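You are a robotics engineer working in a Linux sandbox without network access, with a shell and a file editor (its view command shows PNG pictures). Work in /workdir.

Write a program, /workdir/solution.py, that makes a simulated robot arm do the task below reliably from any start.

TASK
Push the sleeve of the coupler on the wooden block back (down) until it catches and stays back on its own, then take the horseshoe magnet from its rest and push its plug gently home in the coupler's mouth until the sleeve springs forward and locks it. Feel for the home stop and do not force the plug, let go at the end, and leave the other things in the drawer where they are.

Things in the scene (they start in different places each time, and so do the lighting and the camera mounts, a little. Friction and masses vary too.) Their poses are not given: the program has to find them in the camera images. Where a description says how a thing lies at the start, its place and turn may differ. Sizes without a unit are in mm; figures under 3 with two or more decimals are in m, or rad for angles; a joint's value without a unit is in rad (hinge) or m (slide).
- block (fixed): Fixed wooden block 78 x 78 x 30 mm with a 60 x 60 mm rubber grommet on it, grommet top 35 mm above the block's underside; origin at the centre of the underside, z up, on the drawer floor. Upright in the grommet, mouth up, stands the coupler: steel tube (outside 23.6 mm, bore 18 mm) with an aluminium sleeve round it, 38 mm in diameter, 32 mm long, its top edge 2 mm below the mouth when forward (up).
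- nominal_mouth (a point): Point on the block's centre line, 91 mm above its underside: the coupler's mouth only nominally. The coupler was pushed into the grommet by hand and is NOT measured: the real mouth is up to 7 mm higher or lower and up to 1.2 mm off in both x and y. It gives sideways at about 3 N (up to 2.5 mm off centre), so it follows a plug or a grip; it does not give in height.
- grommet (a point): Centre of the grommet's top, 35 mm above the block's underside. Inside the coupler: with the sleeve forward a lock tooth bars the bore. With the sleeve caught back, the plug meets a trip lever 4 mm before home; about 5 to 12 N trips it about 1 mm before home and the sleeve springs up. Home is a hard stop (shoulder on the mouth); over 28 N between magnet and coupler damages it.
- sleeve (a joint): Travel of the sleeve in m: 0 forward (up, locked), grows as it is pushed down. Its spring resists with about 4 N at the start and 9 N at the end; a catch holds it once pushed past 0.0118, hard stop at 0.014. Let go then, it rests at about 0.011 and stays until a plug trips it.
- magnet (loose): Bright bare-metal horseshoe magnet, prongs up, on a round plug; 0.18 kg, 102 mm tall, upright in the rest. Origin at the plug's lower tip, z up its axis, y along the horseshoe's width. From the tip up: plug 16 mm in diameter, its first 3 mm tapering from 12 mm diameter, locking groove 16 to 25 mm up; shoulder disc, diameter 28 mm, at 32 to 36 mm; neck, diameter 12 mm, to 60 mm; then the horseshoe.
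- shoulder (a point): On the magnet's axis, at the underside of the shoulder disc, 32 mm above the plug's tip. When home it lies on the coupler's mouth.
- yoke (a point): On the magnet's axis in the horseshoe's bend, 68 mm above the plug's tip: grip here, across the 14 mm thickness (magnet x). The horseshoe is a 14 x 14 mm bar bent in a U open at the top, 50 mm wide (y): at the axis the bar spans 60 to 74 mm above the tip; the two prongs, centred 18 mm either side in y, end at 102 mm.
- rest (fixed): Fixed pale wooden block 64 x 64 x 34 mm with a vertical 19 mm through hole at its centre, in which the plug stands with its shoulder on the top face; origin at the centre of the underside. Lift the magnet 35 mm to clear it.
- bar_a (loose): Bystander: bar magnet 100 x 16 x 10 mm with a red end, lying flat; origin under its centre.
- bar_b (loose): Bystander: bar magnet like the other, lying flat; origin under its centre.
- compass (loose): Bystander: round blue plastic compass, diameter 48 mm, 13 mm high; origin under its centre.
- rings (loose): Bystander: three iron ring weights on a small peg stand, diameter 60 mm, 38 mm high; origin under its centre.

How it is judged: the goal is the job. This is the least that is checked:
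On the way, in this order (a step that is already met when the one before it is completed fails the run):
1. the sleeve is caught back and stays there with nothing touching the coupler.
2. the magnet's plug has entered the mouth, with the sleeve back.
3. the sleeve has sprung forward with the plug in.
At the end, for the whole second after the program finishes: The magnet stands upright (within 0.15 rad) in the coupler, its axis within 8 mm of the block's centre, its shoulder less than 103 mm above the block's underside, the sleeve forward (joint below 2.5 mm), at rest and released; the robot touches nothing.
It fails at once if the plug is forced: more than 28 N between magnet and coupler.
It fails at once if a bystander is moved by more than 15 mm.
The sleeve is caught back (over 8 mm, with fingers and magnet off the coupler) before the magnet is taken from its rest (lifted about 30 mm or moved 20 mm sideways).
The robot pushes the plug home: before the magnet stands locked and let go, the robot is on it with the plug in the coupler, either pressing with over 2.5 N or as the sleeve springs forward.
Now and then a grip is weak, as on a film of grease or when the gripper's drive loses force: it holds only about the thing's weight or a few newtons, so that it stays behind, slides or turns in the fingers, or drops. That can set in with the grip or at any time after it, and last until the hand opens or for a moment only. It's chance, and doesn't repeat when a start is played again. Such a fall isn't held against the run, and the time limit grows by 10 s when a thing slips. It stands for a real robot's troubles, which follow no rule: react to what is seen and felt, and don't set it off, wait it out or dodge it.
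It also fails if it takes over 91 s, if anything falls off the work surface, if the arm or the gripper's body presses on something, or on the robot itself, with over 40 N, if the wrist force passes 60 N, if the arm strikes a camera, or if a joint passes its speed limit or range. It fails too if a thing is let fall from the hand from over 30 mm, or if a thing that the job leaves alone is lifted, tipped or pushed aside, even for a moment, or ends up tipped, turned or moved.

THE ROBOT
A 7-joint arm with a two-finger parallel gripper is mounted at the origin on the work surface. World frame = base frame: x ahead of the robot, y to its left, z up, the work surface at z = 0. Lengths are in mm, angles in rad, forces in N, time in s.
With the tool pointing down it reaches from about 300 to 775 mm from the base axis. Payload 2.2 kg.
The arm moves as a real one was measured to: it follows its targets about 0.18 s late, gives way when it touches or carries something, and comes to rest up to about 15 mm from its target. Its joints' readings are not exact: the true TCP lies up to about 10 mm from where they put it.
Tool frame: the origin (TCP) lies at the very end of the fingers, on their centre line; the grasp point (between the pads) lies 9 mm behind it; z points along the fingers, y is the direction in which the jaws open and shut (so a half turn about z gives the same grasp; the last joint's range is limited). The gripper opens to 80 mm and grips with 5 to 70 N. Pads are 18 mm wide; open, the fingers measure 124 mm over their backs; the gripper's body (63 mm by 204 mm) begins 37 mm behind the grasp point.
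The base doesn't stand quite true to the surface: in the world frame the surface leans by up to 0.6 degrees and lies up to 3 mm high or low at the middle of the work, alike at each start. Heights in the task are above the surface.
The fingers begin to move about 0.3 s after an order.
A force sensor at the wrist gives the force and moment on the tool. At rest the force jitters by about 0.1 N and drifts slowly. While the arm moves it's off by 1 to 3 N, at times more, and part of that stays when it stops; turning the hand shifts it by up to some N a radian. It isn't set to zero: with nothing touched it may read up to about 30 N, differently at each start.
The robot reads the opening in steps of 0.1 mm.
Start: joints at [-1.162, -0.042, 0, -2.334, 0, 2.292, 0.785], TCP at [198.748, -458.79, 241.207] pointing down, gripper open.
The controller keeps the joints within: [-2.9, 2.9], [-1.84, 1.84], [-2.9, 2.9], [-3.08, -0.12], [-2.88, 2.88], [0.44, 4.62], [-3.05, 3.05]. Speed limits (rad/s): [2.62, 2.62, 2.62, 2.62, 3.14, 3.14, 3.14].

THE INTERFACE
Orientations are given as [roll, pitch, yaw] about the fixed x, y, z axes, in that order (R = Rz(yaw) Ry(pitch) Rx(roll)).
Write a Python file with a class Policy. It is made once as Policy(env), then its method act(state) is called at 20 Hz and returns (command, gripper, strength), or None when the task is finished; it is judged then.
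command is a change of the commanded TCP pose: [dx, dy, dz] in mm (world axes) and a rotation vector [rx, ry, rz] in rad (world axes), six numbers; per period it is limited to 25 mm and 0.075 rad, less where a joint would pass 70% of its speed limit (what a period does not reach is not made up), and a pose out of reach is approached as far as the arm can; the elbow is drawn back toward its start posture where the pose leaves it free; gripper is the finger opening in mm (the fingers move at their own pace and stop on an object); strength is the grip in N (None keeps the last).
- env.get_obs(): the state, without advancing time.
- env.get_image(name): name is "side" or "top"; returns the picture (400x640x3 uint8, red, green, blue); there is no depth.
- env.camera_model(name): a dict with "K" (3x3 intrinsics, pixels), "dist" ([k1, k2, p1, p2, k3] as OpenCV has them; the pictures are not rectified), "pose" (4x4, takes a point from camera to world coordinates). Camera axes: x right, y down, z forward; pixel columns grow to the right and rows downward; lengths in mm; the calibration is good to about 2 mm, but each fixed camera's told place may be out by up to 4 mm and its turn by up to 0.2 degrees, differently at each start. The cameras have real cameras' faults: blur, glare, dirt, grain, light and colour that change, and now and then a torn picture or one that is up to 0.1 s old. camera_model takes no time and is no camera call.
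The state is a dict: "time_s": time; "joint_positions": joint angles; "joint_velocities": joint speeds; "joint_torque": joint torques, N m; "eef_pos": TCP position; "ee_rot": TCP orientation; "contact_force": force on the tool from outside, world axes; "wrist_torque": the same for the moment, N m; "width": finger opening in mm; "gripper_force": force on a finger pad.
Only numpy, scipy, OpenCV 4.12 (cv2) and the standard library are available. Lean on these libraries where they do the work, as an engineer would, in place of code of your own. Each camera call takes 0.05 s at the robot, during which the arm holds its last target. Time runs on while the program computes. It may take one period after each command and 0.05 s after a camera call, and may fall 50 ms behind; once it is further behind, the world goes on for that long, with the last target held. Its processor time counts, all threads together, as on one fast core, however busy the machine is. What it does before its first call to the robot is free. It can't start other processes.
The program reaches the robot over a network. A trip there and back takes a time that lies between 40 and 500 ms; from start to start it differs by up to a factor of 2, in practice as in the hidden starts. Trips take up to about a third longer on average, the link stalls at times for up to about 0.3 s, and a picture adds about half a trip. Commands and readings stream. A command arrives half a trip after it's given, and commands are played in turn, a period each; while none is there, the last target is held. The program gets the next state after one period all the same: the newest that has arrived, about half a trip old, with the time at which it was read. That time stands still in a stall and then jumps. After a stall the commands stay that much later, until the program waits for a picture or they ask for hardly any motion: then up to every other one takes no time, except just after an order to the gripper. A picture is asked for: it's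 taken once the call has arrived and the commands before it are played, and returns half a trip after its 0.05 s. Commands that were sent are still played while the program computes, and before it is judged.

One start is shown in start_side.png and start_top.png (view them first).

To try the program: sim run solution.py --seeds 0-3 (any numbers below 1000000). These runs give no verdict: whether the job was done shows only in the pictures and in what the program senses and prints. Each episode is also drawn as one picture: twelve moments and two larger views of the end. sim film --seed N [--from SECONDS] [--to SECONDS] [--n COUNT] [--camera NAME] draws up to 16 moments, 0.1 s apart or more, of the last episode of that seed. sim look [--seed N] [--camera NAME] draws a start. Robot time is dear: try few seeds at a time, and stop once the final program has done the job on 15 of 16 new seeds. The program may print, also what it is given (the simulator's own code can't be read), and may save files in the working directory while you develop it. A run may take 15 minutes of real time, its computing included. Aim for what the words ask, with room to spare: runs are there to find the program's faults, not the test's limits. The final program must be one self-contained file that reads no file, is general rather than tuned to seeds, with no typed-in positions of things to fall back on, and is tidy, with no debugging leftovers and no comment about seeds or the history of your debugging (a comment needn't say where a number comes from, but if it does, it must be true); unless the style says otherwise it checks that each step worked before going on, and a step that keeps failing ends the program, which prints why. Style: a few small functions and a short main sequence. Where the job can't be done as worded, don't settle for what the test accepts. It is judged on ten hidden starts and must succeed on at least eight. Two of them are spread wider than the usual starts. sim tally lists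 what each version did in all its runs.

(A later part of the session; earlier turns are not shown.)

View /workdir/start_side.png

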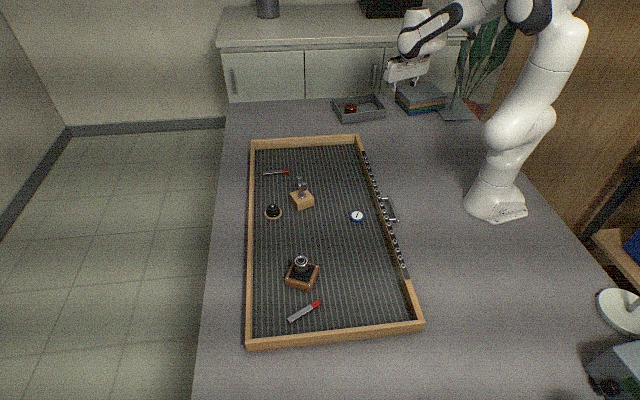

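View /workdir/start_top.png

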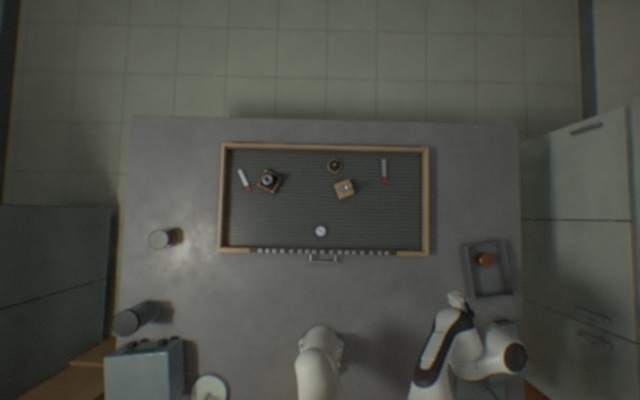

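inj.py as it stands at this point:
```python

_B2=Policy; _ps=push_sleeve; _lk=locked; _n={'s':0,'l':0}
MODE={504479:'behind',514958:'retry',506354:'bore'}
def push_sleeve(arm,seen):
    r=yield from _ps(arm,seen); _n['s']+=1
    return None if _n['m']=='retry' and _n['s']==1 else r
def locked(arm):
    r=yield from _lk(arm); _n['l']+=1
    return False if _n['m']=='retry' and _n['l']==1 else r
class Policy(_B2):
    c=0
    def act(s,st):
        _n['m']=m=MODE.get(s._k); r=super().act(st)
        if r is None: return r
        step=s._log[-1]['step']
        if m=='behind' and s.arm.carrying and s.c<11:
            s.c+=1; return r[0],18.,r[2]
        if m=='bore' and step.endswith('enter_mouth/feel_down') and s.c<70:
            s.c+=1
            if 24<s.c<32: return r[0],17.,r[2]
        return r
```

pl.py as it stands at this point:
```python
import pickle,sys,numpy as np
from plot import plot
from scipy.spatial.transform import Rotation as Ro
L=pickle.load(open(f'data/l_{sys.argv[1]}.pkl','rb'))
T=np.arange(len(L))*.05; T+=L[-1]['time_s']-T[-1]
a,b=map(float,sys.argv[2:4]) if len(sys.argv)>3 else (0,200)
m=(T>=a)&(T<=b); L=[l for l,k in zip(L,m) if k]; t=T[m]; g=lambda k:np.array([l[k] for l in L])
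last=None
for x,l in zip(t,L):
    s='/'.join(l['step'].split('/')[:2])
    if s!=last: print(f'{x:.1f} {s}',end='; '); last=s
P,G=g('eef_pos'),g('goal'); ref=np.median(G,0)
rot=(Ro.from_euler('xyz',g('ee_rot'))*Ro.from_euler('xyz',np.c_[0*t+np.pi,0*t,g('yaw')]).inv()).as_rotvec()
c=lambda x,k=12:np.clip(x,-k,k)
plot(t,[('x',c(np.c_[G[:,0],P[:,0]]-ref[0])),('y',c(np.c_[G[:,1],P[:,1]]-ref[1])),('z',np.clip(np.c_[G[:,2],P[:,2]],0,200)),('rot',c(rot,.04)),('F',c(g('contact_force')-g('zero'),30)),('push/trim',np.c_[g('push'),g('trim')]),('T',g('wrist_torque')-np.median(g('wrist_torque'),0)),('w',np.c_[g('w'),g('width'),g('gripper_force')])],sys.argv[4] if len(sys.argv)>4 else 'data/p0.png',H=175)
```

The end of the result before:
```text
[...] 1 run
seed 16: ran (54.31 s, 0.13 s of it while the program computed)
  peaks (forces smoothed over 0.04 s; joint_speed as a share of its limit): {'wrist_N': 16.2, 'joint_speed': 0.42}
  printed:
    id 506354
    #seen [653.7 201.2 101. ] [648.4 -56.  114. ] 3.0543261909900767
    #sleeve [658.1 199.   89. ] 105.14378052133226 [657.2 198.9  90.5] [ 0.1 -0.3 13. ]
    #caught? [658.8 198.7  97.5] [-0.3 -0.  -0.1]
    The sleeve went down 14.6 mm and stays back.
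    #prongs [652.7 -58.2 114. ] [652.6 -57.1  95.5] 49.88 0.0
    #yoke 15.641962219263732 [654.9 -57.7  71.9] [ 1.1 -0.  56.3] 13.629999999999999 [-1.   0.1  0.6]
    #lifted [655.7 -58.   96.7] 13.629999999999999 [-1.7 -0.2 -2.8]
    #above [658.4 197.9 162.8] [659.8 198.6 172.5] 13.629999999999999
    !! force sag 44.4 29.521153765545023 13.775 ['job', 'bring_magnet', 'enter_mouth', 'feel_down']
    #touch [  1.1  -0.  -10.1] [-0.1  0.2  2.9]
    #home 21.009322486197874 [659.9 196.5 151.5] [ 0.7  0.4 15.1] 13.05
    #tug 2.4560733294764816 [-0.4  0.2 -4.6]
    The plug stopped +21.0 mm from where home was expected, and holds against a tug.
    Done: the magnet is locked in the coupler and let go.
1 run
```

```bash
cd /workdir; sed -i 's/if 24<s.c<32/if 15<s.c<23/; s/514958:.retry./514958:"miss"/' inj.py; cat >> inj.py <<'E'
_em=enter_mouth
def enter_mouth(arm,entry,yaw):
    yield from _em(arm,entry+(pointing_down(yaw).apply([6,0,0]) if _n['m']=='miss' else 0),yaw)
E
cat part_vision.py part_arm.py part_job.py dbg.py inj.py > t.py; for s in 12 16; do sim run t.py --seeds $s | grep -v drawn; done; cat part_vision.py part_arm.py part_job.py | grep -v "print('#" > solution.py; sed -n '/-- arm/,$p' solution.py; awk 'length>120' solution.py
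```

```text
seed 12: ran (56.59 s, 0.28 s of it while the program computed)
  peaks (forces smoothed over 0.04 s; joint_speed as a share of its limit): {'wrist_N': 18.61, 'joint_speed': 0.43}
  printed:
    id 514958
    #seen [486.1  43.  101. ] [ 476.1 -172.7  114. ] 2.443460952792061
    #sleeve [488.1  39.1  81.6] 97.34268172300773 [487.   38.8  83.1] [ 0.   0.4 12.5]
    #caught? [488.4  39.5  90.1] [-0.1  0.1 -0.3]
    The sleeve went down 14.2 mm and stays back.
    #prongs [ 478.2 -176.6  114. ] [ 478.2 -176.3   93.2] 49.88 2.2474999999999987
    #yoke 14.442879222355458 [ 481.4 -177.5   70.6] [-0.9 -0.  56.1] 13.485000000000001 [0.4 0.4 0.9]
    #lifted [ 482.8 -178.9   95.8] 13.485000000000001 [-0.6  0.6 -2.4]
    #above [489.9  45.8 155.2] [490.3  44.8 165.6] 13.485000000000001
    #touch [  1.7  -0.4 -28.1] [-0.1 -0.3  2.8]
    #home -0.37752786725869214 [491.1  45.3 122.7] [ 0.2  0.3 12.8] 13.485000000000001
    #tug 4.13619542817672 [-0.4 -0.2 -4.2]
    The plug stopped -0.4 mm from where home was expected, and holds against a tug.
    Done: the magnet is locked in the coupler and let go.
1 run
seed 16: ran (64.43 s, 0.11 s of it while the program computed)
  peaks (forces smoothed over 0.04 s; joint_speed as a share of its limit): {'wrist_N': 16.03, 'joint_speed': 0.42}
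  printed:
    id 506354
    #seen [653.7 201.2 101. ] [648.4 -56.  114. ] 3.0543261909900767
    #sleeve [658. 199.  89.] 105.09133235145906 [657.2 198.8  90.5] [ 0.7 -0.3 12.9]
    #caught? [658.9 198.4  97.6] [-0.1 -0.   0.1]
    The sleeve went down 14.6 mm and stays back.
    #prongs [652.7 -58.2 114. ] [652.3 -57.4  95.4] 49.88 0.0
    #yoke 15.636550971667674 [654.8 -58.   71.9] [ 1.  -0.  56.2] 13.629999999999999 [-1.3  0.   0.8]
    #lifted [655.5 -58.3  97.2] 13.629999999999999 [-1.6 -0.3 -2.7]
    #above [658.3 198.  162.8] [659.7 198.6 172.5] 13.629999999999999
    !! force sag 44.0 29.54189473854001 13.775 ['job', 'bring_magnet', 'enter_mouth', 'enter_mouth', 'feel_down']
    #touch [ 0.4  0.1 -3.4] [-0.1 -0.3  3.2]
    #rim [ 1.  -0.2 -3.8] [0.3 0.  7.9]
    The plug is in, but the magnet has slid; gripping again.
    #home 1.7453612127370661 [660.3 197.2 132.3] [ 0.6 -0.1 12.4] 13.629999999999999
    #tug 4.24824083324674 [-0.5 -0.  -6.5]
    The plug stopped +1.7 mm from where home was expected, and holds against a tug.
    Done: the magnet is locked in the coupler and let go.
1 run
# ---------------------------------------------------------------- arm

# Per joint: offset along x, offset along z, twist about x in quarter turns (modified DH).
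LINKS = [(0, 333, 0), (0, 0, -1), (0, 316, 1), (82.5, 0, 1), (-82.5, 384, -1), (0, 0, 1), (88, 107, 1)]
TOOL = 112.2
# The arm's springs (SI units) and joint friction (N m), from its joint torques in slow test moves.
FLANGE_SPRING = np.diag([400, 400, 400, 15, 15, 15])
JOINT_SPRING = np.diag([40, 30, 50, 25, 35, 25, 10])
FRICTION = np.array([0.95, 1.1, 0.7, 1.2, 1.0, 0.44, 0.5])
METRES = np.array([1e-3, 1e-3, 1e-3, 1, 1, 1])
WEIGHT = 1.8  # of the magnet
LAG = 16  # periods from a command to the reading that shows it, about


def jacobians(joints):
    """Jacobians of the TCP and of the flange, in SI units."""
    turn, point, axes, points = np.eye(3), np.zeros(3), [], []
    for (a, d, twist), angle in zip(LINKS, joints):
        point = point + a * turn[:, 0]
        turn = turn @ Rotation.from_euler("XZ", [twist * np.pi / 2, angle]).as_matrix()
        point = point + d * turn[:, 2]
        axes.append(turn[:, 2])
        points.append(point)
    axes, points = np.array(axes), np.array(points)
    return [np.vstack([np.cross(axes, tip - points).T / 1000, axes.T]) for tip in (point + TOOL * axes[-1], point)]


def pointing_down(yaw):
    return Rotation.from_euler("xyz", [np.pi, 0, yaw])


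def jaw_axis(yaw):
    return np.array([np.sin(yaw), -np.cos(yaw), 0])


def bearing(point):
    return np.arctan2(point[1], point[0])


class Arm:
    """Holds the downward hand at a goal in spite of joint friction, and adds a wanted push."""

    def __init__(self, state):
        self.states = deque([state], maxlen=3 * LAG)
        self.goal, self.yaw = state["eef_pos"].copy(), state["ee_rot"][2]
        self.goals = deque([self.goal], maxlen=LAG)
        self.sent = self.goal, pointing_down(self.yaw)
        self.opening, self.strength = 80.0, 40.0
        self.push = 0.0  # upward
        self.limp = self.pressing = self.carrying = False
        self.slide, self.trim, self.zero = np.zeros(7), np.zeros(3), np.zeros(3)

    def mean(self, key, count=3):
        return np.mean([state[key] for state in list(self.states)[-count:]], axis=0)

    @property
    def position(self):
        return self.states[-1]["eef_pos"]

    @property
    def turn(self):
        return Rotation.from_euler("xyz", self.states[-1]["ee_rot"])

    @property
    def width(self):
        return self.states[-1]["width"]

    @property
    def force(self):
        return self.mean("contact_force") - self.zero

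    @property
    def firm(self):
        return self.mean("gripper_force") > 0.85 * self.strength

    def tare(self):
        self.zero = self.mean("contact_force", 5)

    def still(self, key, tolerance, span=0.25):
        """Whether a reading has stayed put for the last span of seconds."""
        now = self.states[-1]["time_s"]
        times = np.array([state["time_s"] for state in self.states])
        start = max(np.searchsorted(times, now - span, "right") - 1, 0)
        return np.ptp([state[key] for state in self.states][start:], axis=0).max() < tolerance

    def command(self):
        state = self.states[-1]
        tcp, flange = jacobians(state["joint_positions"])
        inverse = np.linalg.pinv(tcp)
        turn = pointing_down(self.yaw)
        error = np.r_[self.goal - self.position, (turn * self.turn.inv()).as_rotvec()]
        # Each joint is helped over its friction toward where it has to go; the elbow also drifts by itself.
        drift = (np.eye(7) - inverse @ tcp) @ self.mean("joint_velocities")
        ahead = inverse @ (error * METRES) + drift * LAG * DT
        self.slide += 0.5 * ((0 if self.limp else np.clip(ahead / 0.001, -1, 1)) - self.slide)
        self.goals.append(self.goal)
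        if not (self.limp or self.pressing) and np.ptp(self.goals, axis=0)[:2].max() < 1:
            steady = np.ptp(self.goals, axis=0) < 1
            self.trim = np.clip(self.trim + steady * np.clip(error[:3], -3, 3) * 0.6 * DT, -5, 5)
        torque = 0.85 * FRICTION * self.slide + tcp[2] * (self.push + WEIGHT * self.carrying)
        lead = tcp @ np.linalg.solve(flange.T @ FLANGE_SPRING @ flange + JOINT_SPRING, torque) / METRES
        shift = self.goal + self.trim + lead[:3] - self.sent[0]
        swing = (Rotation.from_rotvec(lead[3:]) * turn * self.sent[1].inv()).as_rotvec()
        shift *= min(1, 24 / (np.linalg.norm(shift) + 1e-9))
        swing *= min(1, 0.072 / (np.linalg.norm(swing) + 1e-9))
        self.sent = self.sent[0] + shift, Rotation.from_rotvec(swing) * self.sent[1]
        return np.r_[shift, swing], self.opening, self.strength


def wait(seconds, until=lambda: False):
    for _ in range(round(seconds / DT)):
        if until():
            return True
        yield
    return until()


def move(arm, goal, yaw=None, speed=250.0):
    """Carry the goal smoothly to a new pose, on an arc about the base."""
    def polar(point, angle):
        return np.array([np.hypot(*point[:2]), bearing(point), point[2], angle])

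    start, end = polar(arm.goal, arm.yaw), polar(goal, arm.yaw if yaw is None else yaw)
    seconds = max(np.linalg.norm(goal - arm.goal) / speed + 0.25, abs(end[3] - start[3]) / 1.0)
    for u in np.linspace(0, 1, round(seconds / DT) + 1)[1:]:
        ease = u - 0.6 * np.sin(2 * np.pi * u) / (2 * np.pi)
        radius, angle, height, arm.yaw = start + (end - start) * ease
        arm.goal = np.array([radius * np.cos(angle), radius * np.sin(angle), height])
        yield


def settle(arm, tolerance, seconds=2.5):
    """Wait for the hand to come to rest at its goal, and zero the force there."""
    def there():
        turned = (pointing_down(arm.yaw) * arm.turn.inv()).magnitude() < 0.04
        return turned and (np.abs(arm.goal - arm.position) < (tolerance, tolerance, 4)).all() and arm.still("eef_pos", 1)

    yield from wait(seconds, there)
    if np.linalg.norm(arm.goal - arm.position) > 12:
        raise Failed("the hand is held up on its way")
    arm.tare()


def feel_down(arm, lowest, speed=15.0):
    """Sink until something is touched; returns the height of the touch, or None."""
    for _ in range(round((arm.goal[2] - lowest) / speed / DT) + LAG):
        if arm.force[2] > 2.5:
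            arm.goal = at_height(arm.goal, arm.position[2])
            return arm.position[2]
        arm.goal = at_height(arm.goal, max(arm.goal[2] - speed * DT, lowest))
        yield
    return None


def press(arm, force, guided=False, travel=45.0):
    """Lean down with a set force until the hand stands still; a guided hand also yields sideways."""
    start, arm.pressing = arm.position[2], True
    for tick in range(round(6 / DT)):
        arm.goal = at_height(arm.position if guided else arm.goal, arm.position[2] - 1.5)
        arm.push = -min(force, max(-arm.push, 5) + 10 * DT)
        stopped = arm.force[2] > force - 3 and arm.still("eef_pos", 0.4, 0.4)
        if (stopped and tick > LAG) or start - arm.position[2] > travel:
            break
        yield
    return arm.position[2]


def ease_off(arm):
    arm.push, arm.pressing, arm.goal = 0.0, False, at_height(arm.goal, arm.position[2])


def open_hand(arm):
    arm.opening, arm.carrying = 80.0, False
    yield from wait(0.6)
    arm.limp = False


def grip(arm, width, slack, what, strength=40.0):
    """Close on a thing that cannot run away, which draws the hand onto its centre along the jaws."""
    for _ in range(3):
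        arm.limp, arm.opening, arm.strength = True, 0.0, strength
        yield from wait(1.0)
        yield from wait(1.5, lambda: arm.width < width + slack and arm.still("width", 0.3) and arm.still("eef_pos", 0.4))
        jaws = jaw_axis(arm.yaw)
        arm.goal = arm.goal + jaws * ((arm.position - arm.goal) @ jaws)
        if abs(arm.width - width) < slack and arm.firm:
            return
        found = arm.width
        yield from open_hand(arm)
    raise Failed(f"no firm grip on {what}: the fingers stop at {found:.1f} mm")


def first_touch(arm):
    """How far off centre along the jaws the thing just gripped stood, from the opening at which a finger met it."""
    closing = [state for state in arm.states if state["width"] > arm.width + 0.5][-12:]
    moments = np.array([state["wrist_torque"] for state in closing]) @ pointing_down(arm.yaw).apply([1, 0, 0])
    for before, state, moment in zip(closing, closing[1:], moments[1:] - np.median(moments[:4])):
        if abs(moment) > 0.06 and state["width"] < 78:
            return -np.sign(moment) * ((before["width"] + state["width"]) / 2 - arm.width) / 2
    return 0.0


# ---------------------------------------------------------------- the job

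STROKE = 14.0  # of the sleeve, to its hard stop
SHOULDER = 32.0  # above the plug's tip
PALM = 56.0  # TCP above the plug's tip when the gripper's body meets the prongs
# Places to try for the mouth, along the pads and along the jaws.
SEARCH = [(0, 0), (5, 0), (-5, 0), (0, 4), (0, -4), (10, 0), (-10, 0)]


def centre_on_sleeve(arm, seen):
    """Grip the sleeve from two sides; returns the coupler's axis as the arm reads it."""
    yield from move(arm, seen + 45 * UP, bearing(seen) + np.pi / 2, speed=320)
    yield from settle(arm, 4)
    yield from move(arm, seen - 22 * UP, speed=90)
    for yaw in (arm.yaw, arm.yaw - np.pi / 2):
        yield from move(arm, arm.goal, yaw)
        yield from settle(arm, 1.5)
        yield from grip(arm, 37, 2.5, "the sleeve", 30)
        yield from open_hand(arm)
    return arm.goal


def push_sleeve(arm, seen):
    """Push the sleeve down with a fingertip each side of the tube; returns the mouth if it stays back."""
    yield from move(arm, at_height(arm.goal, seen[2] + 21), speed=90)
    arm.opening = 29.0
    yield from wait(0.6)
    yield from settle(arm, 1.0)
    touch = yield from feel_down(arm, seen[2] - 25)
    if touch is None:
        return None
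    stop = yield from press(arm, 15, travel=25)
    bottomed = touch - stop > 2 and arm.force[2] > 10.5  # a fingertip on the tube would not sink at all
    ease_off(arm)
    yield from move(arm, at_height(arm.goal, stop + 8), speed=20)
    yield from wait(2.0, lambda: arm.position[2] > stop + 5.5 and arm.still("eef_pos", 1))
    # A sleeve that had not caught would follow the fingers up and still press on them.
    if not bottomed or arm.force[2] > 2.5:
        return None
    print(f"The sleeve went down {touch - stop:.1f} mm and stays back.")
    return at_height(arm.goal, stop + STROKE + 2)


def cock_sleeve(arm, seen):
    for _ in range(3):
        seen = at_height((yield from centre_on_sleeve(arm, seen)), seen[2])
        mouth = yield from push_sleeve(arm, seen)
        yield from move(arm, seen + 50 * UP, speed=120)
        arm.opening = 80.0
        if mouth is not None:
            return mouth
    raise Failed("the sleeve does not stay back")


def grip_yoke(arm, lowest):
    """Find the prongs' top with the gripper's body and grip the yoke; returns the height of the plug's tip."""
    touch = yield from feel_down(arm, lowest)
    if touch is None:
        raise Failed("the magnet is not under the hand")
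    arm.goal = arm.goal + 2.5 * UP
    yield from grip(arm, 14, 1.2, "the yoke", 60)
    arm.limp, arm.carrying = False, True
    return touch - PALM


def centre_on_prongs(arm, prongs, yaw):
    """Grip across the prongs, then turn the open hand to the yoke; returns the magnet's axis."""
    yaw = bearing(prongs) + (yaw - bearing(prongs) + np.pi / 2) % np.pi - np.pi / 2
    yield from move(arm, prongs + 35 * UP, yaw)
    yield from settle(arm, 4)
    yield from move(arm, prongs - 19 * UP, speed=90)
    for _ in range(4):
        yield from settle(arm, 1.5)
        start = arm.position
        yield from grip(arm, 50, 2.0, "the prongs", 30)
        offset = first_touch(arm)
        shoulder = arm.position + arm.turn.apply([0, 0, 52])
        yield from open_hand(arm)
        if abs(offset) < 3:
            break
        # From further off, the fingers tip the magnet in its rest instead of being drawn onto it.
        yield from move(arm, at_height(start + (offset - np.sign(offset)) * jaw_axis(yaw), arm.goal[2]))
    else:
        raise Failed("the hand does not centre on the prongs")
    yield from move(arm, at_height(shoulder, arm.goal[2] - 8), yaw + np.pi / 2)
    yield from settle(arm, 1.0)
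    return shoulder


def take_magnet(arm, prongs, yaw):
    """Grip the magnet and ease it part way out of its rest; returns the plug's tip in the tool frame."""
    axis = yield from centre_on_prongs(arm, prongs, yaw)
    for _ in range(3):
        height = yield from grip_yoke(arm, prongs[2] - 65)
        tip = arm.turn.inv().apply(at_height(axis, height) - arm.position) * (1, 0, 1)
        yield from move(arm, arm.goal + 25 * UP, speed=50)
        yield from wait(1.5, lambda: arm.goal[2] - arm.position[2] < 3)
        if arm.firm:
            return tip
        print("The grip has gone weak; setting the magnet down to grip again.")
        yield from feel_down(arm, height + PALM - 5, speed=25)
        yield from rise_open(arm, 8)
    raise Failed("the grip on the magnet stays weak")


def rise_open(arm, height):
    yield from open_hand(arm)
    yield from move(arm, at_height(arm.goal, max(arm.goal[2], arm.position[2]) + height), speed=100)
    yield from settle(arm, 2)


def held_sideways(arm, entry):
    """Whether something keeps the hand from moving aside, as the bore does with a plug in it."""
    yield from move(arm, entry + 6 * UP, speed=40)
    yield from move(arm, arm.goal + 12 * jaw_axis(arm.yaw), speed=40)
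    free = yield from wait(1.5, lambda: (arm.goal - arm.position) @ jaw_axis(arm.yaw) < 3)
    return not free


def enter_mouth(arm, entry, yaw):
    """Carry the magnet to where its tip is at the mouth, and lower the plug into the bore."""
    yield from move(arm, at_height(arm.goal, entry[2] + 30), speed=160)
    yield from move(arm, entry + 30 * UP, yaw)
    for shift in SEARCH:
        yield from move(arm, entry + pointing_down(yaw).apply([*shift, -10]), speed=40)
        yield from settle(arm, 1.0)
        touch = yield from feel_down(arm, entry[2] - SHOULDER - 10)
        if touch is not None and touch > entry[2] - 7:
            yield from press(arm, 9, guided=True, travel=10)
            ease_off(arm)
        if touch is not None and arm.position[2] < entry[2] - 7:
            return
        # An early stop is the rim, unless the magnet has slid down in the fingers.
        entry = at_height(entry, max(entry[2], arm.position[2]))
        if touch is not None and shift == SEARCH[0] and (yield from held_sideways(arm, entry)):
            print("The plug is in, but the magnet has slid; gripping again.")
            yield from move(arm, entry, speed=40)
            yield from rise_open(arm, 0)
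            return
        print("The plug has missed the bore.")
        yield from move(arm, at_height(arm.goal, entry[2] + 10), speed=40)
    raise Failed("the plug does not find the mouth")


def bring_magnet(arm, mouth, prongs, yaw):
    """Take the magnet from its rest into the bore; returns the height at which the plug will be home."""
    for _ in range(3):
        try:
            tip = yield from take_magnet(arm, prongs, yaw)
            turned = arm.yaw + bearing(mouth) - bearing(prongs)
            entry = mouth - pointing_down(turned).apply(tip)
            yield from enter_mouth(arm, entry, turned)
            break
        except Slipped:
            where = arm.position
            print("The magnet has slipped from the fingers.")
            ease_off(arm)
            yield from rise_open(arm, 10)
            if np.linalg.norm((where - mouth)[:2]) < 10:
                break
            if np.linalg.norm((where - prongs)[:2]) > 20:
                raise Failed("the magnet fell on the way, and cannot be stood up again")
    else:
        raise Failed("the magnet keeps slipping")
    return mouth[2] - SHOULDER + PALM


def locked(arm):
    """Tug gently: a locked plug holds the hand down once its play is taken up."""
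    home = arm.position[2]
    arm.goal = arm.position + 1.5 * UP
    for arm.push in np.linspace(0, 7, 16):
        yield
    yield from wait(0.6)
    yield from wait(1.0, lambda: arm.force[2] < -4 and arm.still("eef_pos", 0.4))
    held = arm.force[2] < -3.5 and arm.position[2] < home + 8
    ease_off(arm)
    return held


def push_home(arm, home):
    """Press the plug to its stop and test the lock; grips afresh for each further try."""
    for force in (15, 17, 18):
        try:
            if not arm.carrying:
                yield from grip_yoke(arm, home - 12)
            yield from feel_down(arm, home - 12)
            stop = yield from press(arm, force, guided=True, travel=15)
            if (yield from locked(arm)):
                print(f"The plug stopped {stop - home:+.1f} mm from where home was expected, and holds against a tug.")
                yield from press(arm, 6, guided=True, travel=8)
                ease_off(arm)
                return
            yield from feel_down(arm, home - 5)
        except Slipped:
            ease_off(arm)
        print("The lock is not confirmed; gripping again.")
        yield from rise_open(arm, 10)
    raise Failed("the plug does not lock")


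def let_go(arm):
    arm.limp = True
    yield from open_hand(arm)
    if not (yield from wait(2.0, lambda: arm.width > 60)):
        raise Failed("the hand does not open")
    yield from move(arm, arm.goal + 80 * UP, speed=100)
    yield from settle(arm, 5)


def job(env, arm):
    seen, prongs, yaw = look(env)
    mouth = yield from cock_sleeve(arm, seen)
    prongs = prongs + at_height(mouth - seen, 0)  # arm and cameras differ by about as much at the rest
    home = yield from bring_magnet(arm, mouth, prongs, yaw)
    yield from push_home(arm, home)
    yield from let_go(arm)
    print("Done: the magnet is locked in the coupler and let go.")


class Policy:
    def __init__(self, env):
        self.env, self.arm, self.steps = env, None, None

    def act(self, state):
        if self.arm is None:
            self.arm = Arm(state)
            self.steps = job(self.env, self.arm)
        self.arm.states.append(state)
        try:
            if self.arm.carrying and self.arm.width < 11:
                self.arm.carrying = False
                self.steps.throw(Slipped())
            else:
                next(self.steps)
        except StopIteration:
            return None
        except Failed as reason:
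            print(f"Stopped: {reason}.")
            return None
        return self.arm.command()
        return turned and (np.abs(arm.goal - arm.position) < (tolerance, tolerance, 4)).all() and arm.still("eef_pos", 1)
        yield from wait(1.5, lambda: arm.width < width + slack and arm.still("width", 0.3) and arm.still("eef_pos", 0.4))
```

```bash
cd /workdir; python3 - <<'E'
s=open('solution.py').read()
def rep(a,b):
    global s
    assert s.count(a)==1,a
    s=s.replace(a,b)
rep('''        self.push = 0.0  # upward
        self.limp = self.pressing = self.carrying = False
''','''        self.push = 0.0  # wanted force of the hand, upward
        self.limp = False  # let a grip draw the hand along
        self.pressing = False  # in contact, where a position error is not to be trimmed away
        self.carrying = False
''')
rep('''        if not (self.limp or self.pressing) and np.ptp(self.goals, axis=0)[:2].max() < 1:
            steady = np.ptp(self.goals, axis=0) < 1
''','''        steady = np.ptp(self.goals, axis=0) < 1
        if steady[:2].all() and not (self.limp or self.pressing):
''')
rep('''    def command(self):
''','''    def command(self):
        """This period's command: the goal, led by as much as the springs need for friction and push."""
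''')
rep("abs(end[3] - start[3]) / 1.0)","abs(end[3] - start[3]) / TURN_SPEED)")
rep("LAG = 16","TURN_SPEED = 1.0  # rad/s\nLAG = 16")
rep("def settle(arm, tolerance, seconds=2.5):","def settle(arm, tolerance):")
rep('''        return turned and (np.abs(arm.goal - arm.position) < (tolerance, tolerance, 4)).all() and arm.still("eef_pos", 1)

    yield from wait(seconds, there)''','''        near = (np.abs(arm.goal - arm.position) < (tolerance, tolerance, 4)).all()
        return turned and near and arm.still("eef_pos", 1)

    yield from wait(2.5, there)''')
rep("def press(arm, force, guided=False, travel=45.0):","def press(arm, force, travel, guided=False):")
import re
s=re.sub(r"guided=True, travel=(\d+)",r"travel=\1, guided=True",s)
rep('''what, strength=40.0):
    """Close on a thing that cannot run away, which draws the hand onto its centre along the jaws."""
''','''what, strength):
    """Close on a thing that cannot run away, which draws the hand onto its centre along the jaws."""
    def closed():
        return arm.width < width + slack and arm.still("width", 0.3) and arm.still("eef_pos", 0.4)

''')
rep('''lambda: arm.width < width + slack and arm.still("width", 0.3) and arm.still("eef_pos", 0.4))''','closed)')
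a=s.index("def rise_open"); b=s.index("def held_sideways"); blk=s[a:b]; s=s[:a]+s[b:]
rep("def grip(arm",blk+"def grip(arm")
rep("        shoulder = arm.position + arm.turn.apply([0, 0, 52])\n","        shoulder = arm.position + arm.turn.apply([0, offset / 2, 52])  # let go, the magnet rocks partly back\n")
rep('''    for arm.push in np.linspace(0, 7, 16):
''','''    for pull in np.linspace(0, 7, 16):
        arm.push = pull
''')
rep("returns the height at which the plug will be home","returns the TCP's height when the plug is home")
rep('"the magnet fell on the way, and cannot be stood up again"','"the magnet fell on the way, and this program cannot stand it up again"')
rep('''def cock_sleeve(arm, seen):
''','''def cock_sleeve(arm, seen):
    """Get the sleeve caught back and leave the coupler; returns the mouth as the arm reads it."""
''')
open('solution.py','w').write(s)
E
awk 'length>120' solution.py; sed -i 's/apply(\[6,0,0\])/apply([-9,0,0])/' inj.py; cat solution.py dbg.py inj.py > t.py; sim run t.py --seeds 12
```

```text
seed 12: stopped at 91.01 s: out of time (91.01 s, 0.22 s of it while the program computed)
  peaks (forces smoothed over 0.04 s; joint_speed as a share of its limit): {'wrist_N': 19.77, 'joint_speed': 0.43}
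  printed:
    id 514958
    The sleeve went down 14.5 mm and stays back.
    The plug has missed the bore.
    The plug has missed the bore.
    The plug has missed the bore.
    The plug has missed the bore.
    The plug has missed the bore.
    The plug stopped -0.1 mm from where home was expected, and holds against a tug.
    Done: the magnet is locked in the coupler and let go.
seed 12 drawn, picture: /workdir/pics/film_42_12.png
1 run
```

```bash
cd /workdir; cat > p7.py <<'E'
import pickle,sys,numpy as np
L=pickle.load(open(f'data/l_{sys.argv[1]}.pkl','rb')); last=None
for l in L:
    s=l['step'].replace('/wait','')
    if s!=last: print(f"{l['time_s']:.1f} {'/'.join(s.split('/')[-2:])}",l['eef_pos'].round(1),l['goal'].round(1)); last=s
E
python3 p7.py 514958
```

```text
0.0 centre_on_sleeve/move [ 198.9 -459.1  242.1] [ 202.9 -457.2  241.4]
4.3 centre_on_sleeve/settle [486.3 -51.8 169.5] [486.1  43.  146. ]
5.6 centre_on_sleeve/move [485.1  42.8 145.6] [486.1  43.  144.6]
6.8 centre_on_sleeve/settle [486.9  43.1 119.6] [486.1  43.   79. ]
7.8 centre_on_sleeve/grip [484.8  42.8  78.1] [486.1  43.   79. ]
9.4 centre_on_sleeve/open_hand [487.8  42.7  78.9] [487.8  43.2  79. ]
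10.0 centre_on_sleeve/move [487.8  42.8  78.9] [487.8  43.2  79. ]
11.6 centre_on_sleeve/settle [488.4  42.1  79.5] [487.8  43.2  79. ]
12.3 centre_on_sleeve/grip [487.8  43.7  80.1] [487.8  43.2  79. ]
14.6 centre_on_sleeve/open_hand [488.6  40.5  79. ] [488.   40.5  79. ]
15.2 push_sleeve/move [488.8  41.   79. ] [488.   40.5  80.2]
16.0 push_sleeve/push_sleeve [488.7  41.6  78.8] [488.   40.5 122. ]
16.5 push_sleeve/settle [489.6  40.9 110.8] [488.   40.5 122. ]
17.1 push_sleeve/feel_down [488.9  40.5 122.9] [488.   40.5 121.2]
19.7 push_sleeve/press [487.2  40.5  97.3] [488.   40.5  95.8]
22.4 push_sleeve/move [487.5  40.3  82.9] [488.   40.5  83.1]
23.0 push_sleeve/push_sleeve [488.   40.3  83.2] [488.   40.5  90.9]
24.0 cock_sleeve/move [488.2  40.2  89.9] [488.   40.5  92.6]
24.7 centre_on_prongs/move [488.1  40.2  92.3] [488.7  36.6 151. ]
25.8 centre_on_prongs/settle [489.8  -6.4 153.8] [ 478.1 -175.3  149. ]
27.4 centre_on_prongs/move [ 477.3 -173.6  148.9] [ 478.1 -175.3  147.7]
28.3 centre_on_prongs/settle [ 477.5 -174.1  146.9] [ 478.1 -175.3   95. ]
29.3 centre_on_prongs/grip [ 477.6 -175.    92.4] [ 478.1 -175.3   95. ]
30.9 centre_on_prongs/open_hand [ 477.9 -175.1   93.1] [ 478.1 -175.2   95. ]
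31.5 centre_on_prongs/move [ 477.9 -175.2   93.1] [ 477.8 -175.5   95. ]
31.8 centre_on_prongs/settle [ 477.9 -175.2   93. ] [ 475.7 -177.3   95. ]
33.4 centre_on_prongs/grip [ 477.  -178.8   94.1] [ 475.7 -177.3   95. ]
35.0 centre_on_prongs/open_hand [ 477.2 -177.8   94.6] [ 476.  -176.9   95. ]
35.6 centre_on_prongs/move [ 477.2 -177.8   94.6] [ 476.  -176.9   94.9]
37.2 centre_on_prongs/settle [ 476.3 -177.6   93.1] [ 476.7 -178.4   87. ]
38.7 grip_yoke/feel_down [ 475.8 -178.5   88.5] [ 476.7 -178.4   86.2]
40.9 grip_yoke/grip [ 477.8 -178.7   70.5] [ 476.7 -178.4   73. ]
42.9 take_magnet/move [ 479.4 -180.2   70.6] [ 479.2 -180.5   73.7]
43.7 bring_magnet/take_magnet [ 479.4 -180.2   70.7] [ 479.2 -180.5   98. ]
44.4 enter_mouth/move [ 480.6 -181.6   95.7] [ 479.2 -180.5  100.3]
47.1 enter_mouth/settle [489.   31.6 184.4] [485.8  32.1 164.9]
49.6 enter_mouth/feel_down [486.4  30.9 165.1] [485.8  32.1 164.1]
51.1 enter_mouth/press [487.2  32.4 155.2] [487.2  32.4 153.7]
52.1 held_sideways/move [489.1  32.8 154.9] [488.9  32.8 155.2]
52.9 enter_mouth/held_sideways [490.   32.9 155.3] [497.3  29.  160.9]
53.9 enter_mouth/move [496.   28.8 162.7] [497.3  29.  161.2]
54.8 enter_mouth/settle [498.6  29.  162.3] [487.1  36.9 164.9]
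57.3 enter_mouth/feel_down [488.   35.4 164.5] [487.1  36.9 164.2]
58.9 enter_mouth/press [486.9  36.1 155.1] [486.9  36.1 153.6]
60.0 enter_mouth/move [488.4  35.6 154.8] [488.4  35.6 155.2]
61.0 enter_mouth/settle [488.5  35.5 160.8] [484.4  27.3 164.9]
62.0 enter_mouth/feel_down [485.   26.6 164.8] [484.4  27.3 164.2]
63.6 enter_mouth/press [483.9  26.6 155.1] [483.9  26.6 153.6]
64.6 enter_mouth/move [485.6  27.  154.8] [485.6  27.  155.3]
65.5 enter_mouth/settle [485.6  27.  156. ] [489.6  31.1 164.9]
67.4 enter_mouth/feel_down [488.7  31.3 165.2] [489.6  31.1 164.2]
68.8 enter_mouth/press [489.9  31.5 155.1] [489.9  31.5 153.6]
69.9 enter_mouth/move [492.1  31.7 154.9] [492.1  31.7 155.3]
71.0 enter_mouth/settle [493.7  31.7 159. ] [481.9  33.2 164.9]
73.2 enter_mouth/feel_down [482.9  33.6 164.4] [481.9  33.2 164.2]
74.7 enter_mouth/press [481.2  33.5 155. ] [481.2  33.5 153.5]
75.8 enter_mouth/move [483.1  33.6 154.8] [483.1  33.6 155.3]
76.8 enter_mouth/settle [483.   33.6 155.3] [488.4  41.8 164.9]
78.9 enter_mouth/feel_down [487.4  41.6 165. ] [488.4  41.8 164.2]
82.4 push_home/press [490.6  41.6 127.1] [490.6  41.6 125.6]
83.7 locked/locked [490.2  41.6 122.8] [490.2  41.6 124.3]
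86.1 push_home/press [490.9  41.6 126.8] [490.9  41.6 125.3]
87.3 let_go/open_hand [490.1  41.1 123.1] [490.1  41.1 123.1]
87.8 let_go [490.1  41.1 123. ] [490.1  41.1 123.1]
88.7 let_go/move [490.2  41.1 123.1] [490.1  41.1 124.6]
89.7 let_go/settle [490.5  41.  143.9] [490.1  41.1 203.1]
90.6  [489.4  40.7 202. ] [490.1  41.1 203.1]
```

```bash
cd /workdir; python3 - <<'E'
s=open('solution.py').read()
s=s.replace("(0, 4), (0, -4), (10, 0), (-10, 0)]","(10, 0), (-10, 0), (0, 4), (0, -4)]")
s=s.replace("-10]), speed=40)\n        yield from settle(arm, 1.0)","-10]), speed=40)\n        yield from settle(arm, 1.3)")
open('solution.py','w').write(s)
E
sim run solution.py --seeds 100-107
```

```text
seed 100: ran (56.91 s, 0.26 s of it while the program computed)
  peaks (forces smoothed over 0.04 s; joint_speed as a share of its limit): {'wrist_N': 17.13, 'joint_speed': 0.42}
  printed:
    The sleeve went down 14.6 mm and stays back.
    The plug stopped -0.1 mm from where home was expected, and holds against a tug.
    Done: the magnet is locked in the coupler and let go.
seed 101: ran (57.83 s, 0.23 s of it while the program computed)
  peaks (forces smoothed over 0.04 s; joint_speed as a share of its limit): {'wrist_N': 17.28, 'joint_speed': 0.43}
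  printed:
    The sleeve went down 14.7 mm and stays back.
    The plug stopped +0.3 mm from where home was expected, and holds against a tug.
    Done: the magnet is locked in the coupler and let go.
seed 102: ran (54.22 s, 0.3 s of it while the program computed)
  peaks (forces smoothed over 0.04 s; joint_speed as a share of its limit): {'wrist_N': 16.19, 'joint_speed': 0.42}
  printed:
    The sleeve went down 14.5 mm and stays back.
    The plug stopped -0.1 mm from where home was expected, and holds against a tug.
    Done: the magnet is locked in the coupler and let go.
seed 103: ran (65.61 s, 0.53 s of it while the program computed)
  peaks (forces smoothed over 0.04 s; joint_speed as a share of its limit): {'wrist_N': 17.1, 'joint_speed': 0.42}
  printed:
    The sleeve went down 14.6 mm and stays back.
    The lock is not confirmed; gripping again.
    The plug stopped -0.4 mm from where home was expected, and holds against a tug.
    Done: the magnet is locked in the coupler and let go.
seed 104: ran (52.33 s, 0.25 s of it while the program computed)
  peaks (forces smoothed over 0.04 s; joint_speed as a share of its limit): {'wrist_N': 15.81, 'joint_speed': 0.43}
  printed:
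    The sleeve went down 14.5 mm and stays back.
    The plug stopped -0.2 mm from where home was expected, and holds against a tug.
    Done: the magnet is locked in the coupler and let go.
seed 105: ran (50.73 s, 0.26 s of it while the program computed)
  peaks (forces smoothed over 0.04 s; joint_speed as a share of its limit): {'wrist_N': 17.88, 'joint_speed': 0.43}
  printed:
    The sleeve went down 14.5 mm and stays back.
    The plug stopped -0.1 mm from where home was expected, and holds against a tug.
    Done: the magnet is locked in the coupler and let go.
seed 106: ran (55.23 s, 0.36 s of it while the program computed)
  peaks (forces smoothed over 0.04 s; joint_speed as a share of its limit): {'wrist_N': 18.08, 'joint_speed': 0.42}
  printed:
    The sleeve went down 14.6 mm and stays back.
    The plug stopped -0.1 mm from where home was expected, and holds against a tug.
    Done: the magnet is locked in the coupler and let go.
seed 107: ran (51.77 s, 0.17 s of it while the program computed)
  peaks (forces smoothed over 0.04 s; joint_speed as a share of its limit): {'wrist_N': 17.34, 'joint_speed': 0.43}
  printed:
    The sleeve went down 14.6 mm and stays back.
    The plug stopped -0.0 mm from where home was expected, and holds against a tug.
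    Done: the magnet is locked in the coupler and let go.
seed 100 drawn, picture: /workdir/pics/film_50_100.png
seed 101 drawn, picture: /workdir/pics/film_50_101.png
seed 102 drawn, picture: /workdir/pics/film_50_102.png
seed 103 drawn, picture: /workdir/pics/film_50_103.png
seed 104 drawn, picture: /workdir/pics/film_50_104.png
seed 105 drawn, picture: /workdir/pics/film_50_105.png
seed 106 drawn, picture: /workdir/pics/film_50_106.png
seed 107 drawn, picture: /workdir/pics/film_50_107.png
8 run
```

View /workdir/pics/film_50_103.png

```bash
cd /workdir; sim run solution.py --seeds 108-115; sim tally
```

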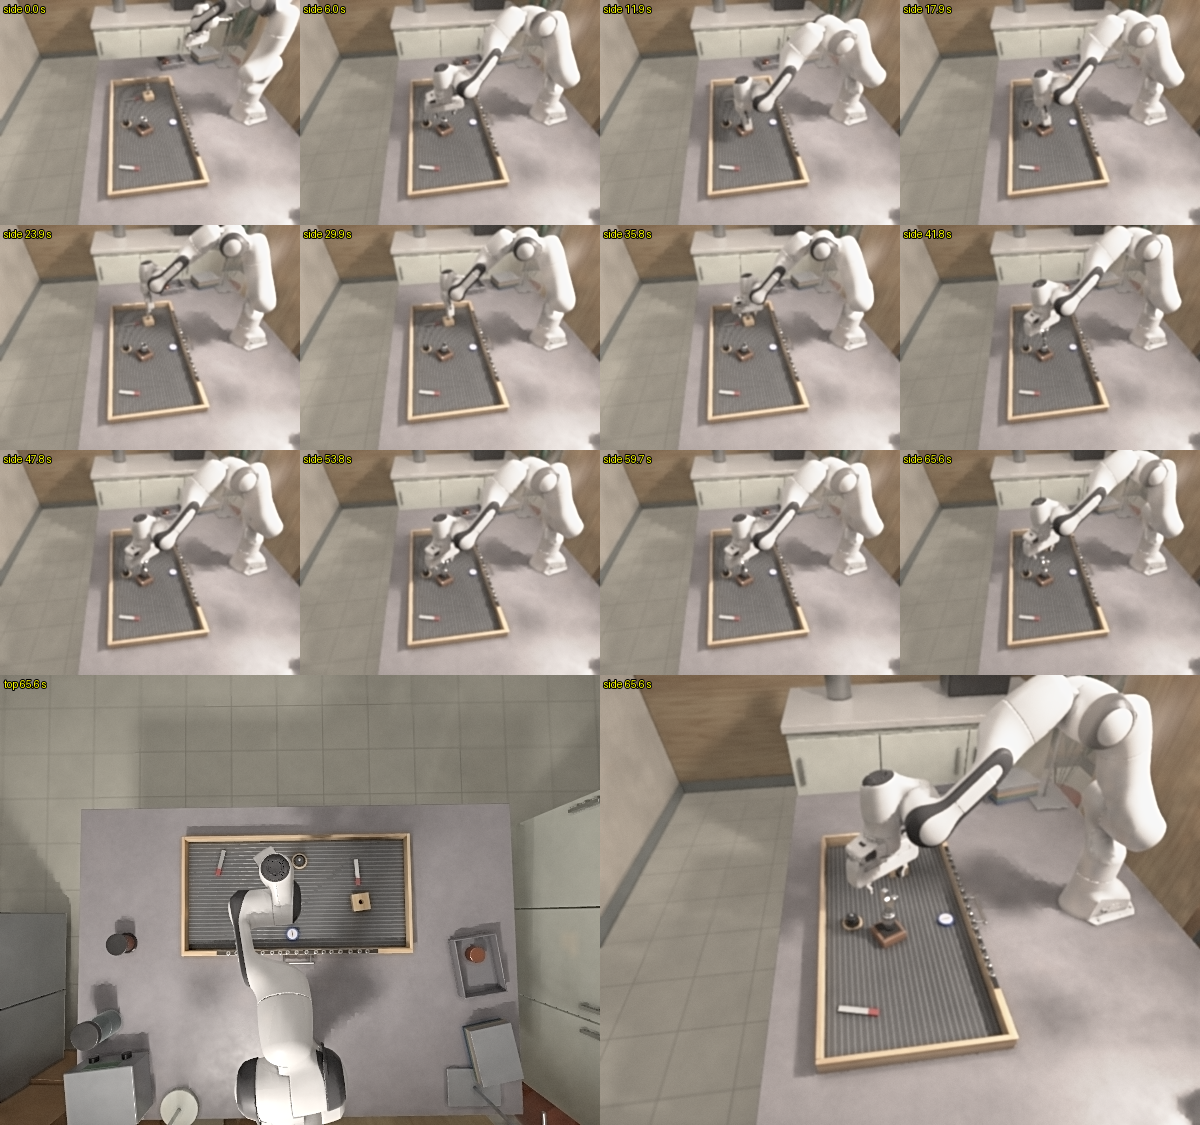

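```text
seed 108: ran (50.34 s, 0.47 s of it while the program computed)
  peaks (forces smoothed over 0.04 s; joint_speed as a share of its limit): {'wrist_N': 16.08, 'joint_speed': 0.43}
  printed:
    The sleeve went down 14.8 mm and stays back.
    The plug stopped -0.0 mm from where home was expected, and holds against a tug.
    Done: the magnet is locked in the coupler and let go.
seed 109: ran (58.47 s, 0.38 s of it while the program computed)
  peaks (forces smoothed over 0.04 s; joint_speed as a share of its limit): {'wrist_N': 17.6, 'joint_speed': 0.42}
  printed:
    The sleeve went down 14.6 mm and stays back.
    The plug stopped -0.1 mm from where home was expected, and holds against a tug.
    Done: the magnet is locked in the coupler and let go.
seed 110: ran (55.29 s, 0.52 s of it while the program computed)
  peaks (forces smoothed over 0.04 s; joint_speed as a share of its limit): {'wrist_N': 16.18, 'joint_speed': 0.43}
  printed:
    The sleeve went down 14.7 mm and stays back.
    The plug stopped +0.3 mm from where home was expected, and holds against a tug.
    Done: the magnet is locked in the coupler and let go.
seed 111: ran (59.88 s, 0.33 s of it while the program computed)
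  peaks (forces smoothed over 0.04 s; joint_speed as a share of its limit): {'wrist_N': 17.34, 'joint_speed': 0.42}
  printed:
    The sleeve went down 14.3 mm and stays back.
    The plug stopped -0.2 mm from where home was expected, and holds against a tug.
    Done: the magnet is locked in the coupler and let go.
seed 112: ran (56.0 s, 0.33 s of it while the program computed)
  peaks (forces smoothed over 0.04 s; joint_speed as a share of its limit): {'wrist_N': 15.84, 'joint_speed': 0.42}
  printed:
    The sleeve went down 14.6 mm and stays back.
    The plug stopped +2.2 mm from where home was expected, and holds against a tug.
    Done: the magnet is locked in the coupler and let go.
seed 113: ran (54.62 s, 0.38 s of it while the program computed)
  peaks (forces smoothed over 0.04 s; joint_speed as a share of its limit): {'wrist_N': 19.41, 'joint_speed': 0.43}
  printed:
    The sleeve went down 14.2 mm and stays back.
    The plug stopped -0.1 mm from where home was expected, and holds against a tug.
    Done: the magnet is locked in the coupler and let go.
seed 114: ran (68.4 s, 0.4 s of it while the program computed)
  peaks (forces smoothed over 0.04 s; joint_speed as a share of its limit): {'wrist_N': 18.94, 'joint_speed': 0.42}
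  printed:
    The sleeve went down 14.3 mm and stays back.
    The plug has missed the bore.
    The plug stopped -0.3 mm from where home was expected, and holds against a tug.
    Done: the magnet is locked in the coupler and let go.
seed 115: ran (55.68 s, 0.28 s of it while the program computed)
  peaks (forces smoothed over 0.04 s; joint_speed as a share of its limit): {'wrist_N': 19.08, 'joint_speed': 0.42}
  printed:
    The sleeve went down 14.4 mm and stays back.
    The plug stopped -0.2 mm from where home was expected, and holds against a tug.
    Done: the magnet is locked in the coupler and let go.
seed 108 drawn, picture: /workdir/pics/film_58_108.png
seed 109 drawn, picture: /workdir/pics/film_58_109.png
seed 110 drawn, picture: /workdir/pics/film_58_110.png
seed 111 drawn, picture: /workdir/pics/film_58_111.png
seed 112 drawn, picture: /workdir/pics/film_58_112.png
seed 113 drawn, picture: /workdir/pics/film_58_113.png
seed 114 drawn, picture: /workdir/pics/film_58_114.png
seed 115 drawn, picture: /workdir/pics/film_58_115.png
8 run
versions 1-1: 2 runs
version 2, probe2.py: 2 runs, on seeds 2-3; peak wrist force 1 N, highest fall 0 mm, largest shift of a thing to be left alone 0 mm
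version 3, probe3.py: 1 runs, on seeds 4; peak wrist force 2 N, highest fall 0 mm, largest shift of a thing to be left alone 0 mm
version 4, probe.py: 12 runs, on seeds 5-16; peak wrist force 0 N, highest fall 0 mm, largest shift of a thing to be left alone 0 mm
version 5, t.py: 1 runs, on seeds 0; peak wrist force 17 N, highest fall 0 mm, largest shift of a thing to be left alone 0 mm
version 6, t.py: 2 runs, on seeds 1-2; peak wrist force 19 N, highest fall 1 mm, largest shift of a thing to be left alone 0 mm
version 7, t.py: 6 runs, on seeds 3-8; peak wrist force 19 N, highest fall 0 mm, largest shift of a thing to be left alone 0 mm
version 8, t.py: 8 runs, on seeds 9-16; peak wrist force 19 N, highest fall 0 mm, largest shift of a thing to be left alone 0 mm
version 9, t.py: 3 runs, on seeds 9,12,16; peak wrist force 19 N, highest fall 12 mm, largest shift of a thing to be left alone 0 mm
version 10, t.py: 2 runs, on seeds 12,16; peak wrist force 19 N, highest fall 12 mm, largest shift of a thing to be left alone 0 mm
version 11, t.py: 2 runs, on seeds 12,16; peak wrist force 19 N, highest fall 18 mm, largest shift of a thing to be left alone 0 mm
version 12, t.py: 1 runs, on seeds 12; peak wrist force 20 N, highest fall 0 mm, largest shift of a thing to be left alone 0 mm
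version 13, solution.py as it stands: 16 runs, on seeds 100-115; peak wrist force 19 N, highest fall 0 mm, largest shift of a thing to be left alone 0 mm
```

```bash
cd /workdir; python3 - <<'E'
import cv2,glob,numpy as np
T=[]
for s in range(100,116):
    im=cv2.imread(glob.glob(f'pics/film_5?_{s}.png')[0])[790:1080,790:1050]
    im=cv2.resize(im,None,fx=1.5,fy=1.5,interpolation=cv2.INTER_CUBIC); cv2.putText(im,str(s),(5,20),0,.7,(0,255,255),2); T.append(im)
cv2.imwrite('data/ends.png',np.vstack([np.hstack(T[i:i+4]) for i in range(0,16,4)]))
E
grep -nE "open\(|pickle|seed|print\('#" solution.py; wc -l solution.py
```

View /workdir/data/ends.png

```text
343:def rise_open(arm, height):
479:        yield from rise_open(arm, 8)
509:            yield from rise_open(arm, 0)
529:            yield from rise_open(arm, 10)
570:        yield from rise_open(arm, 10)
613 solution.py
```

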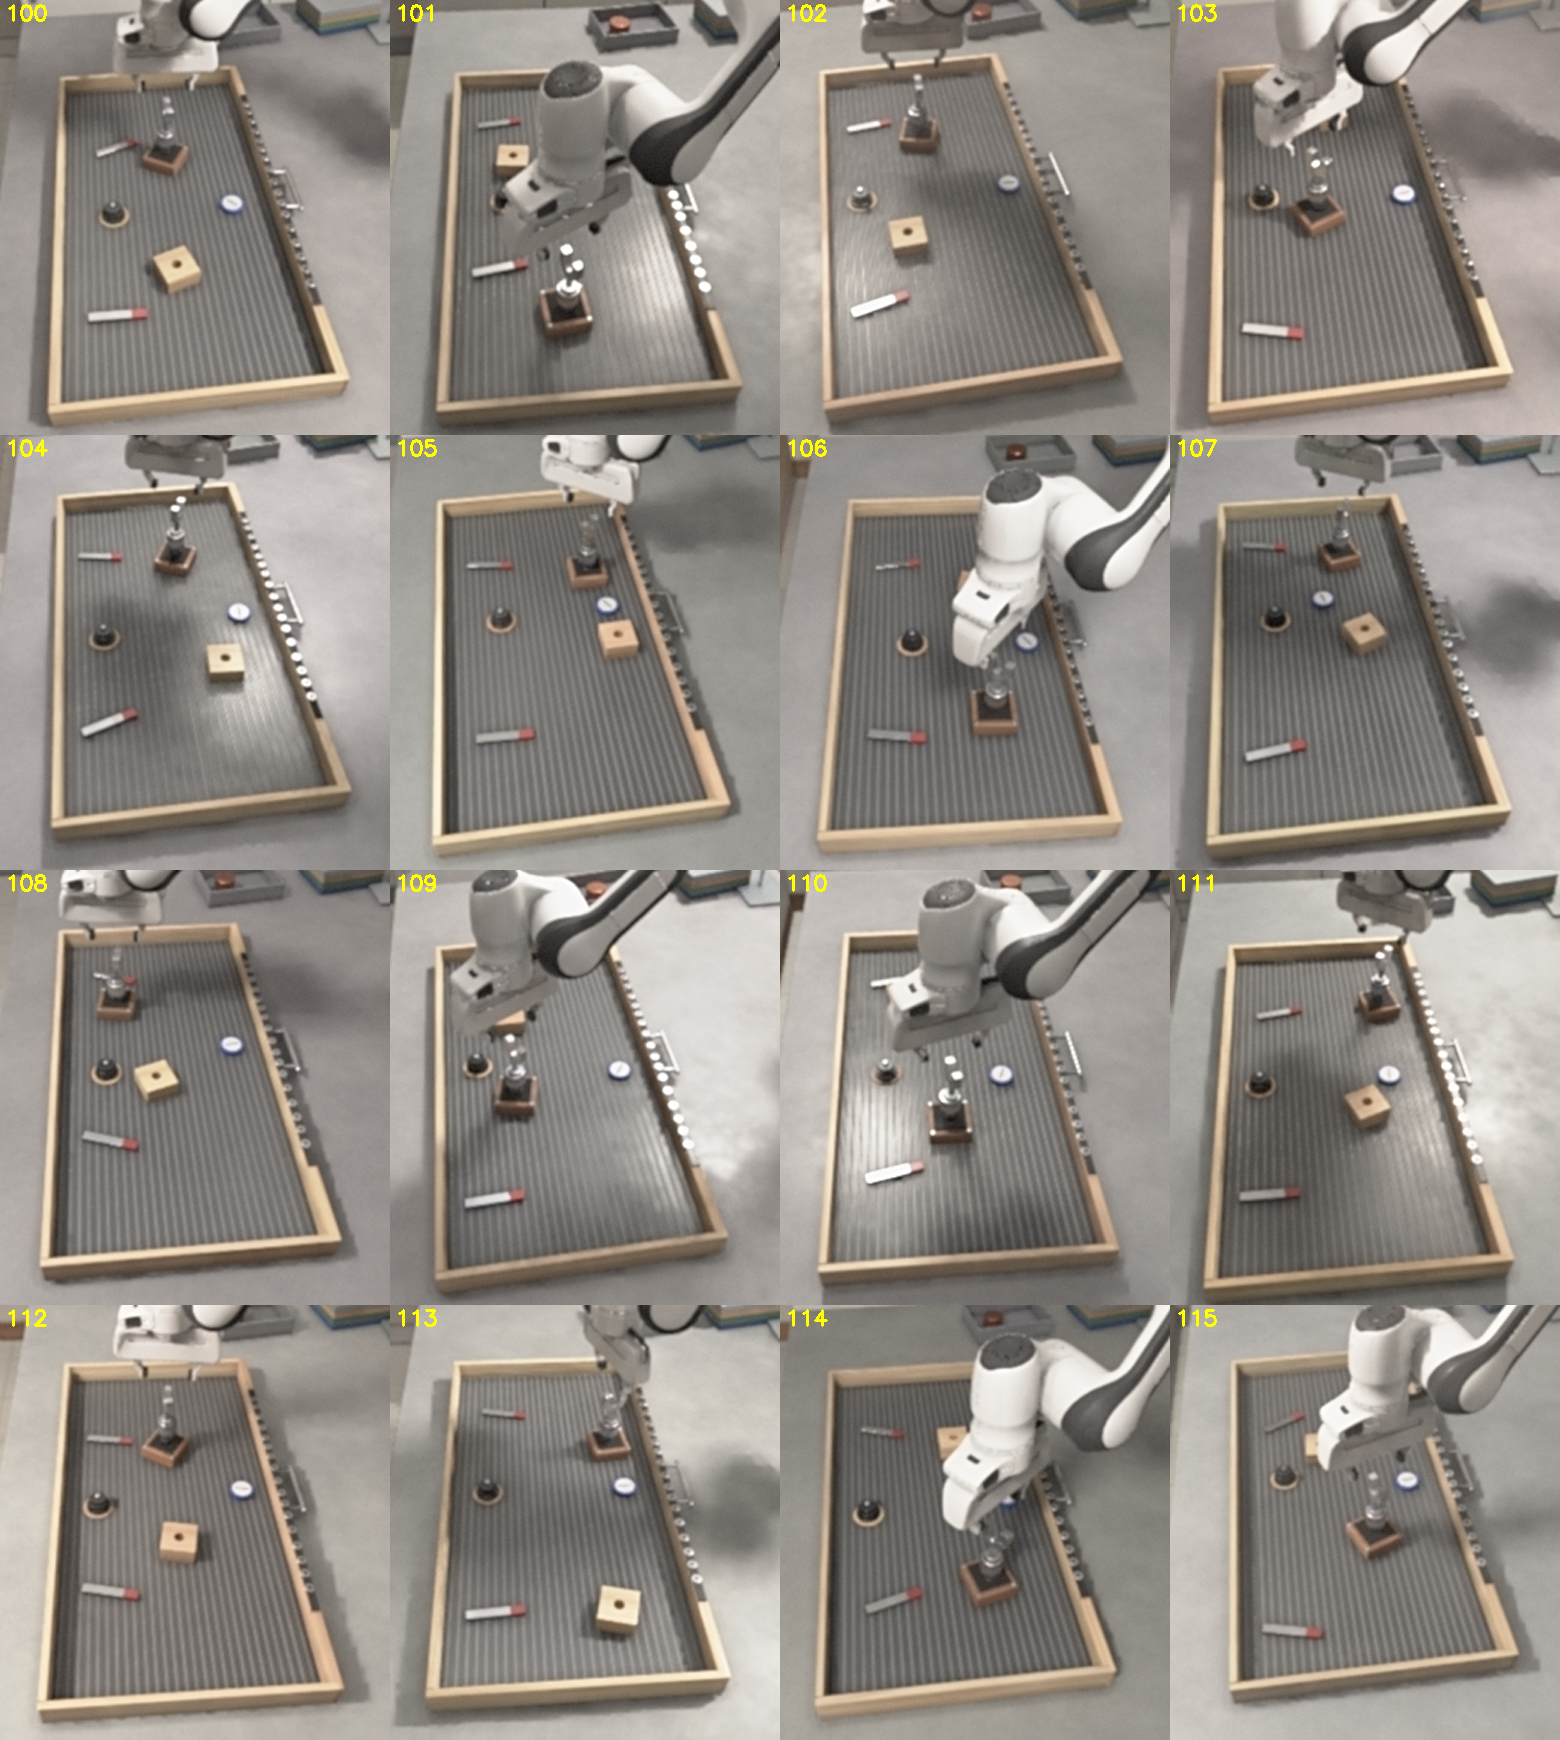

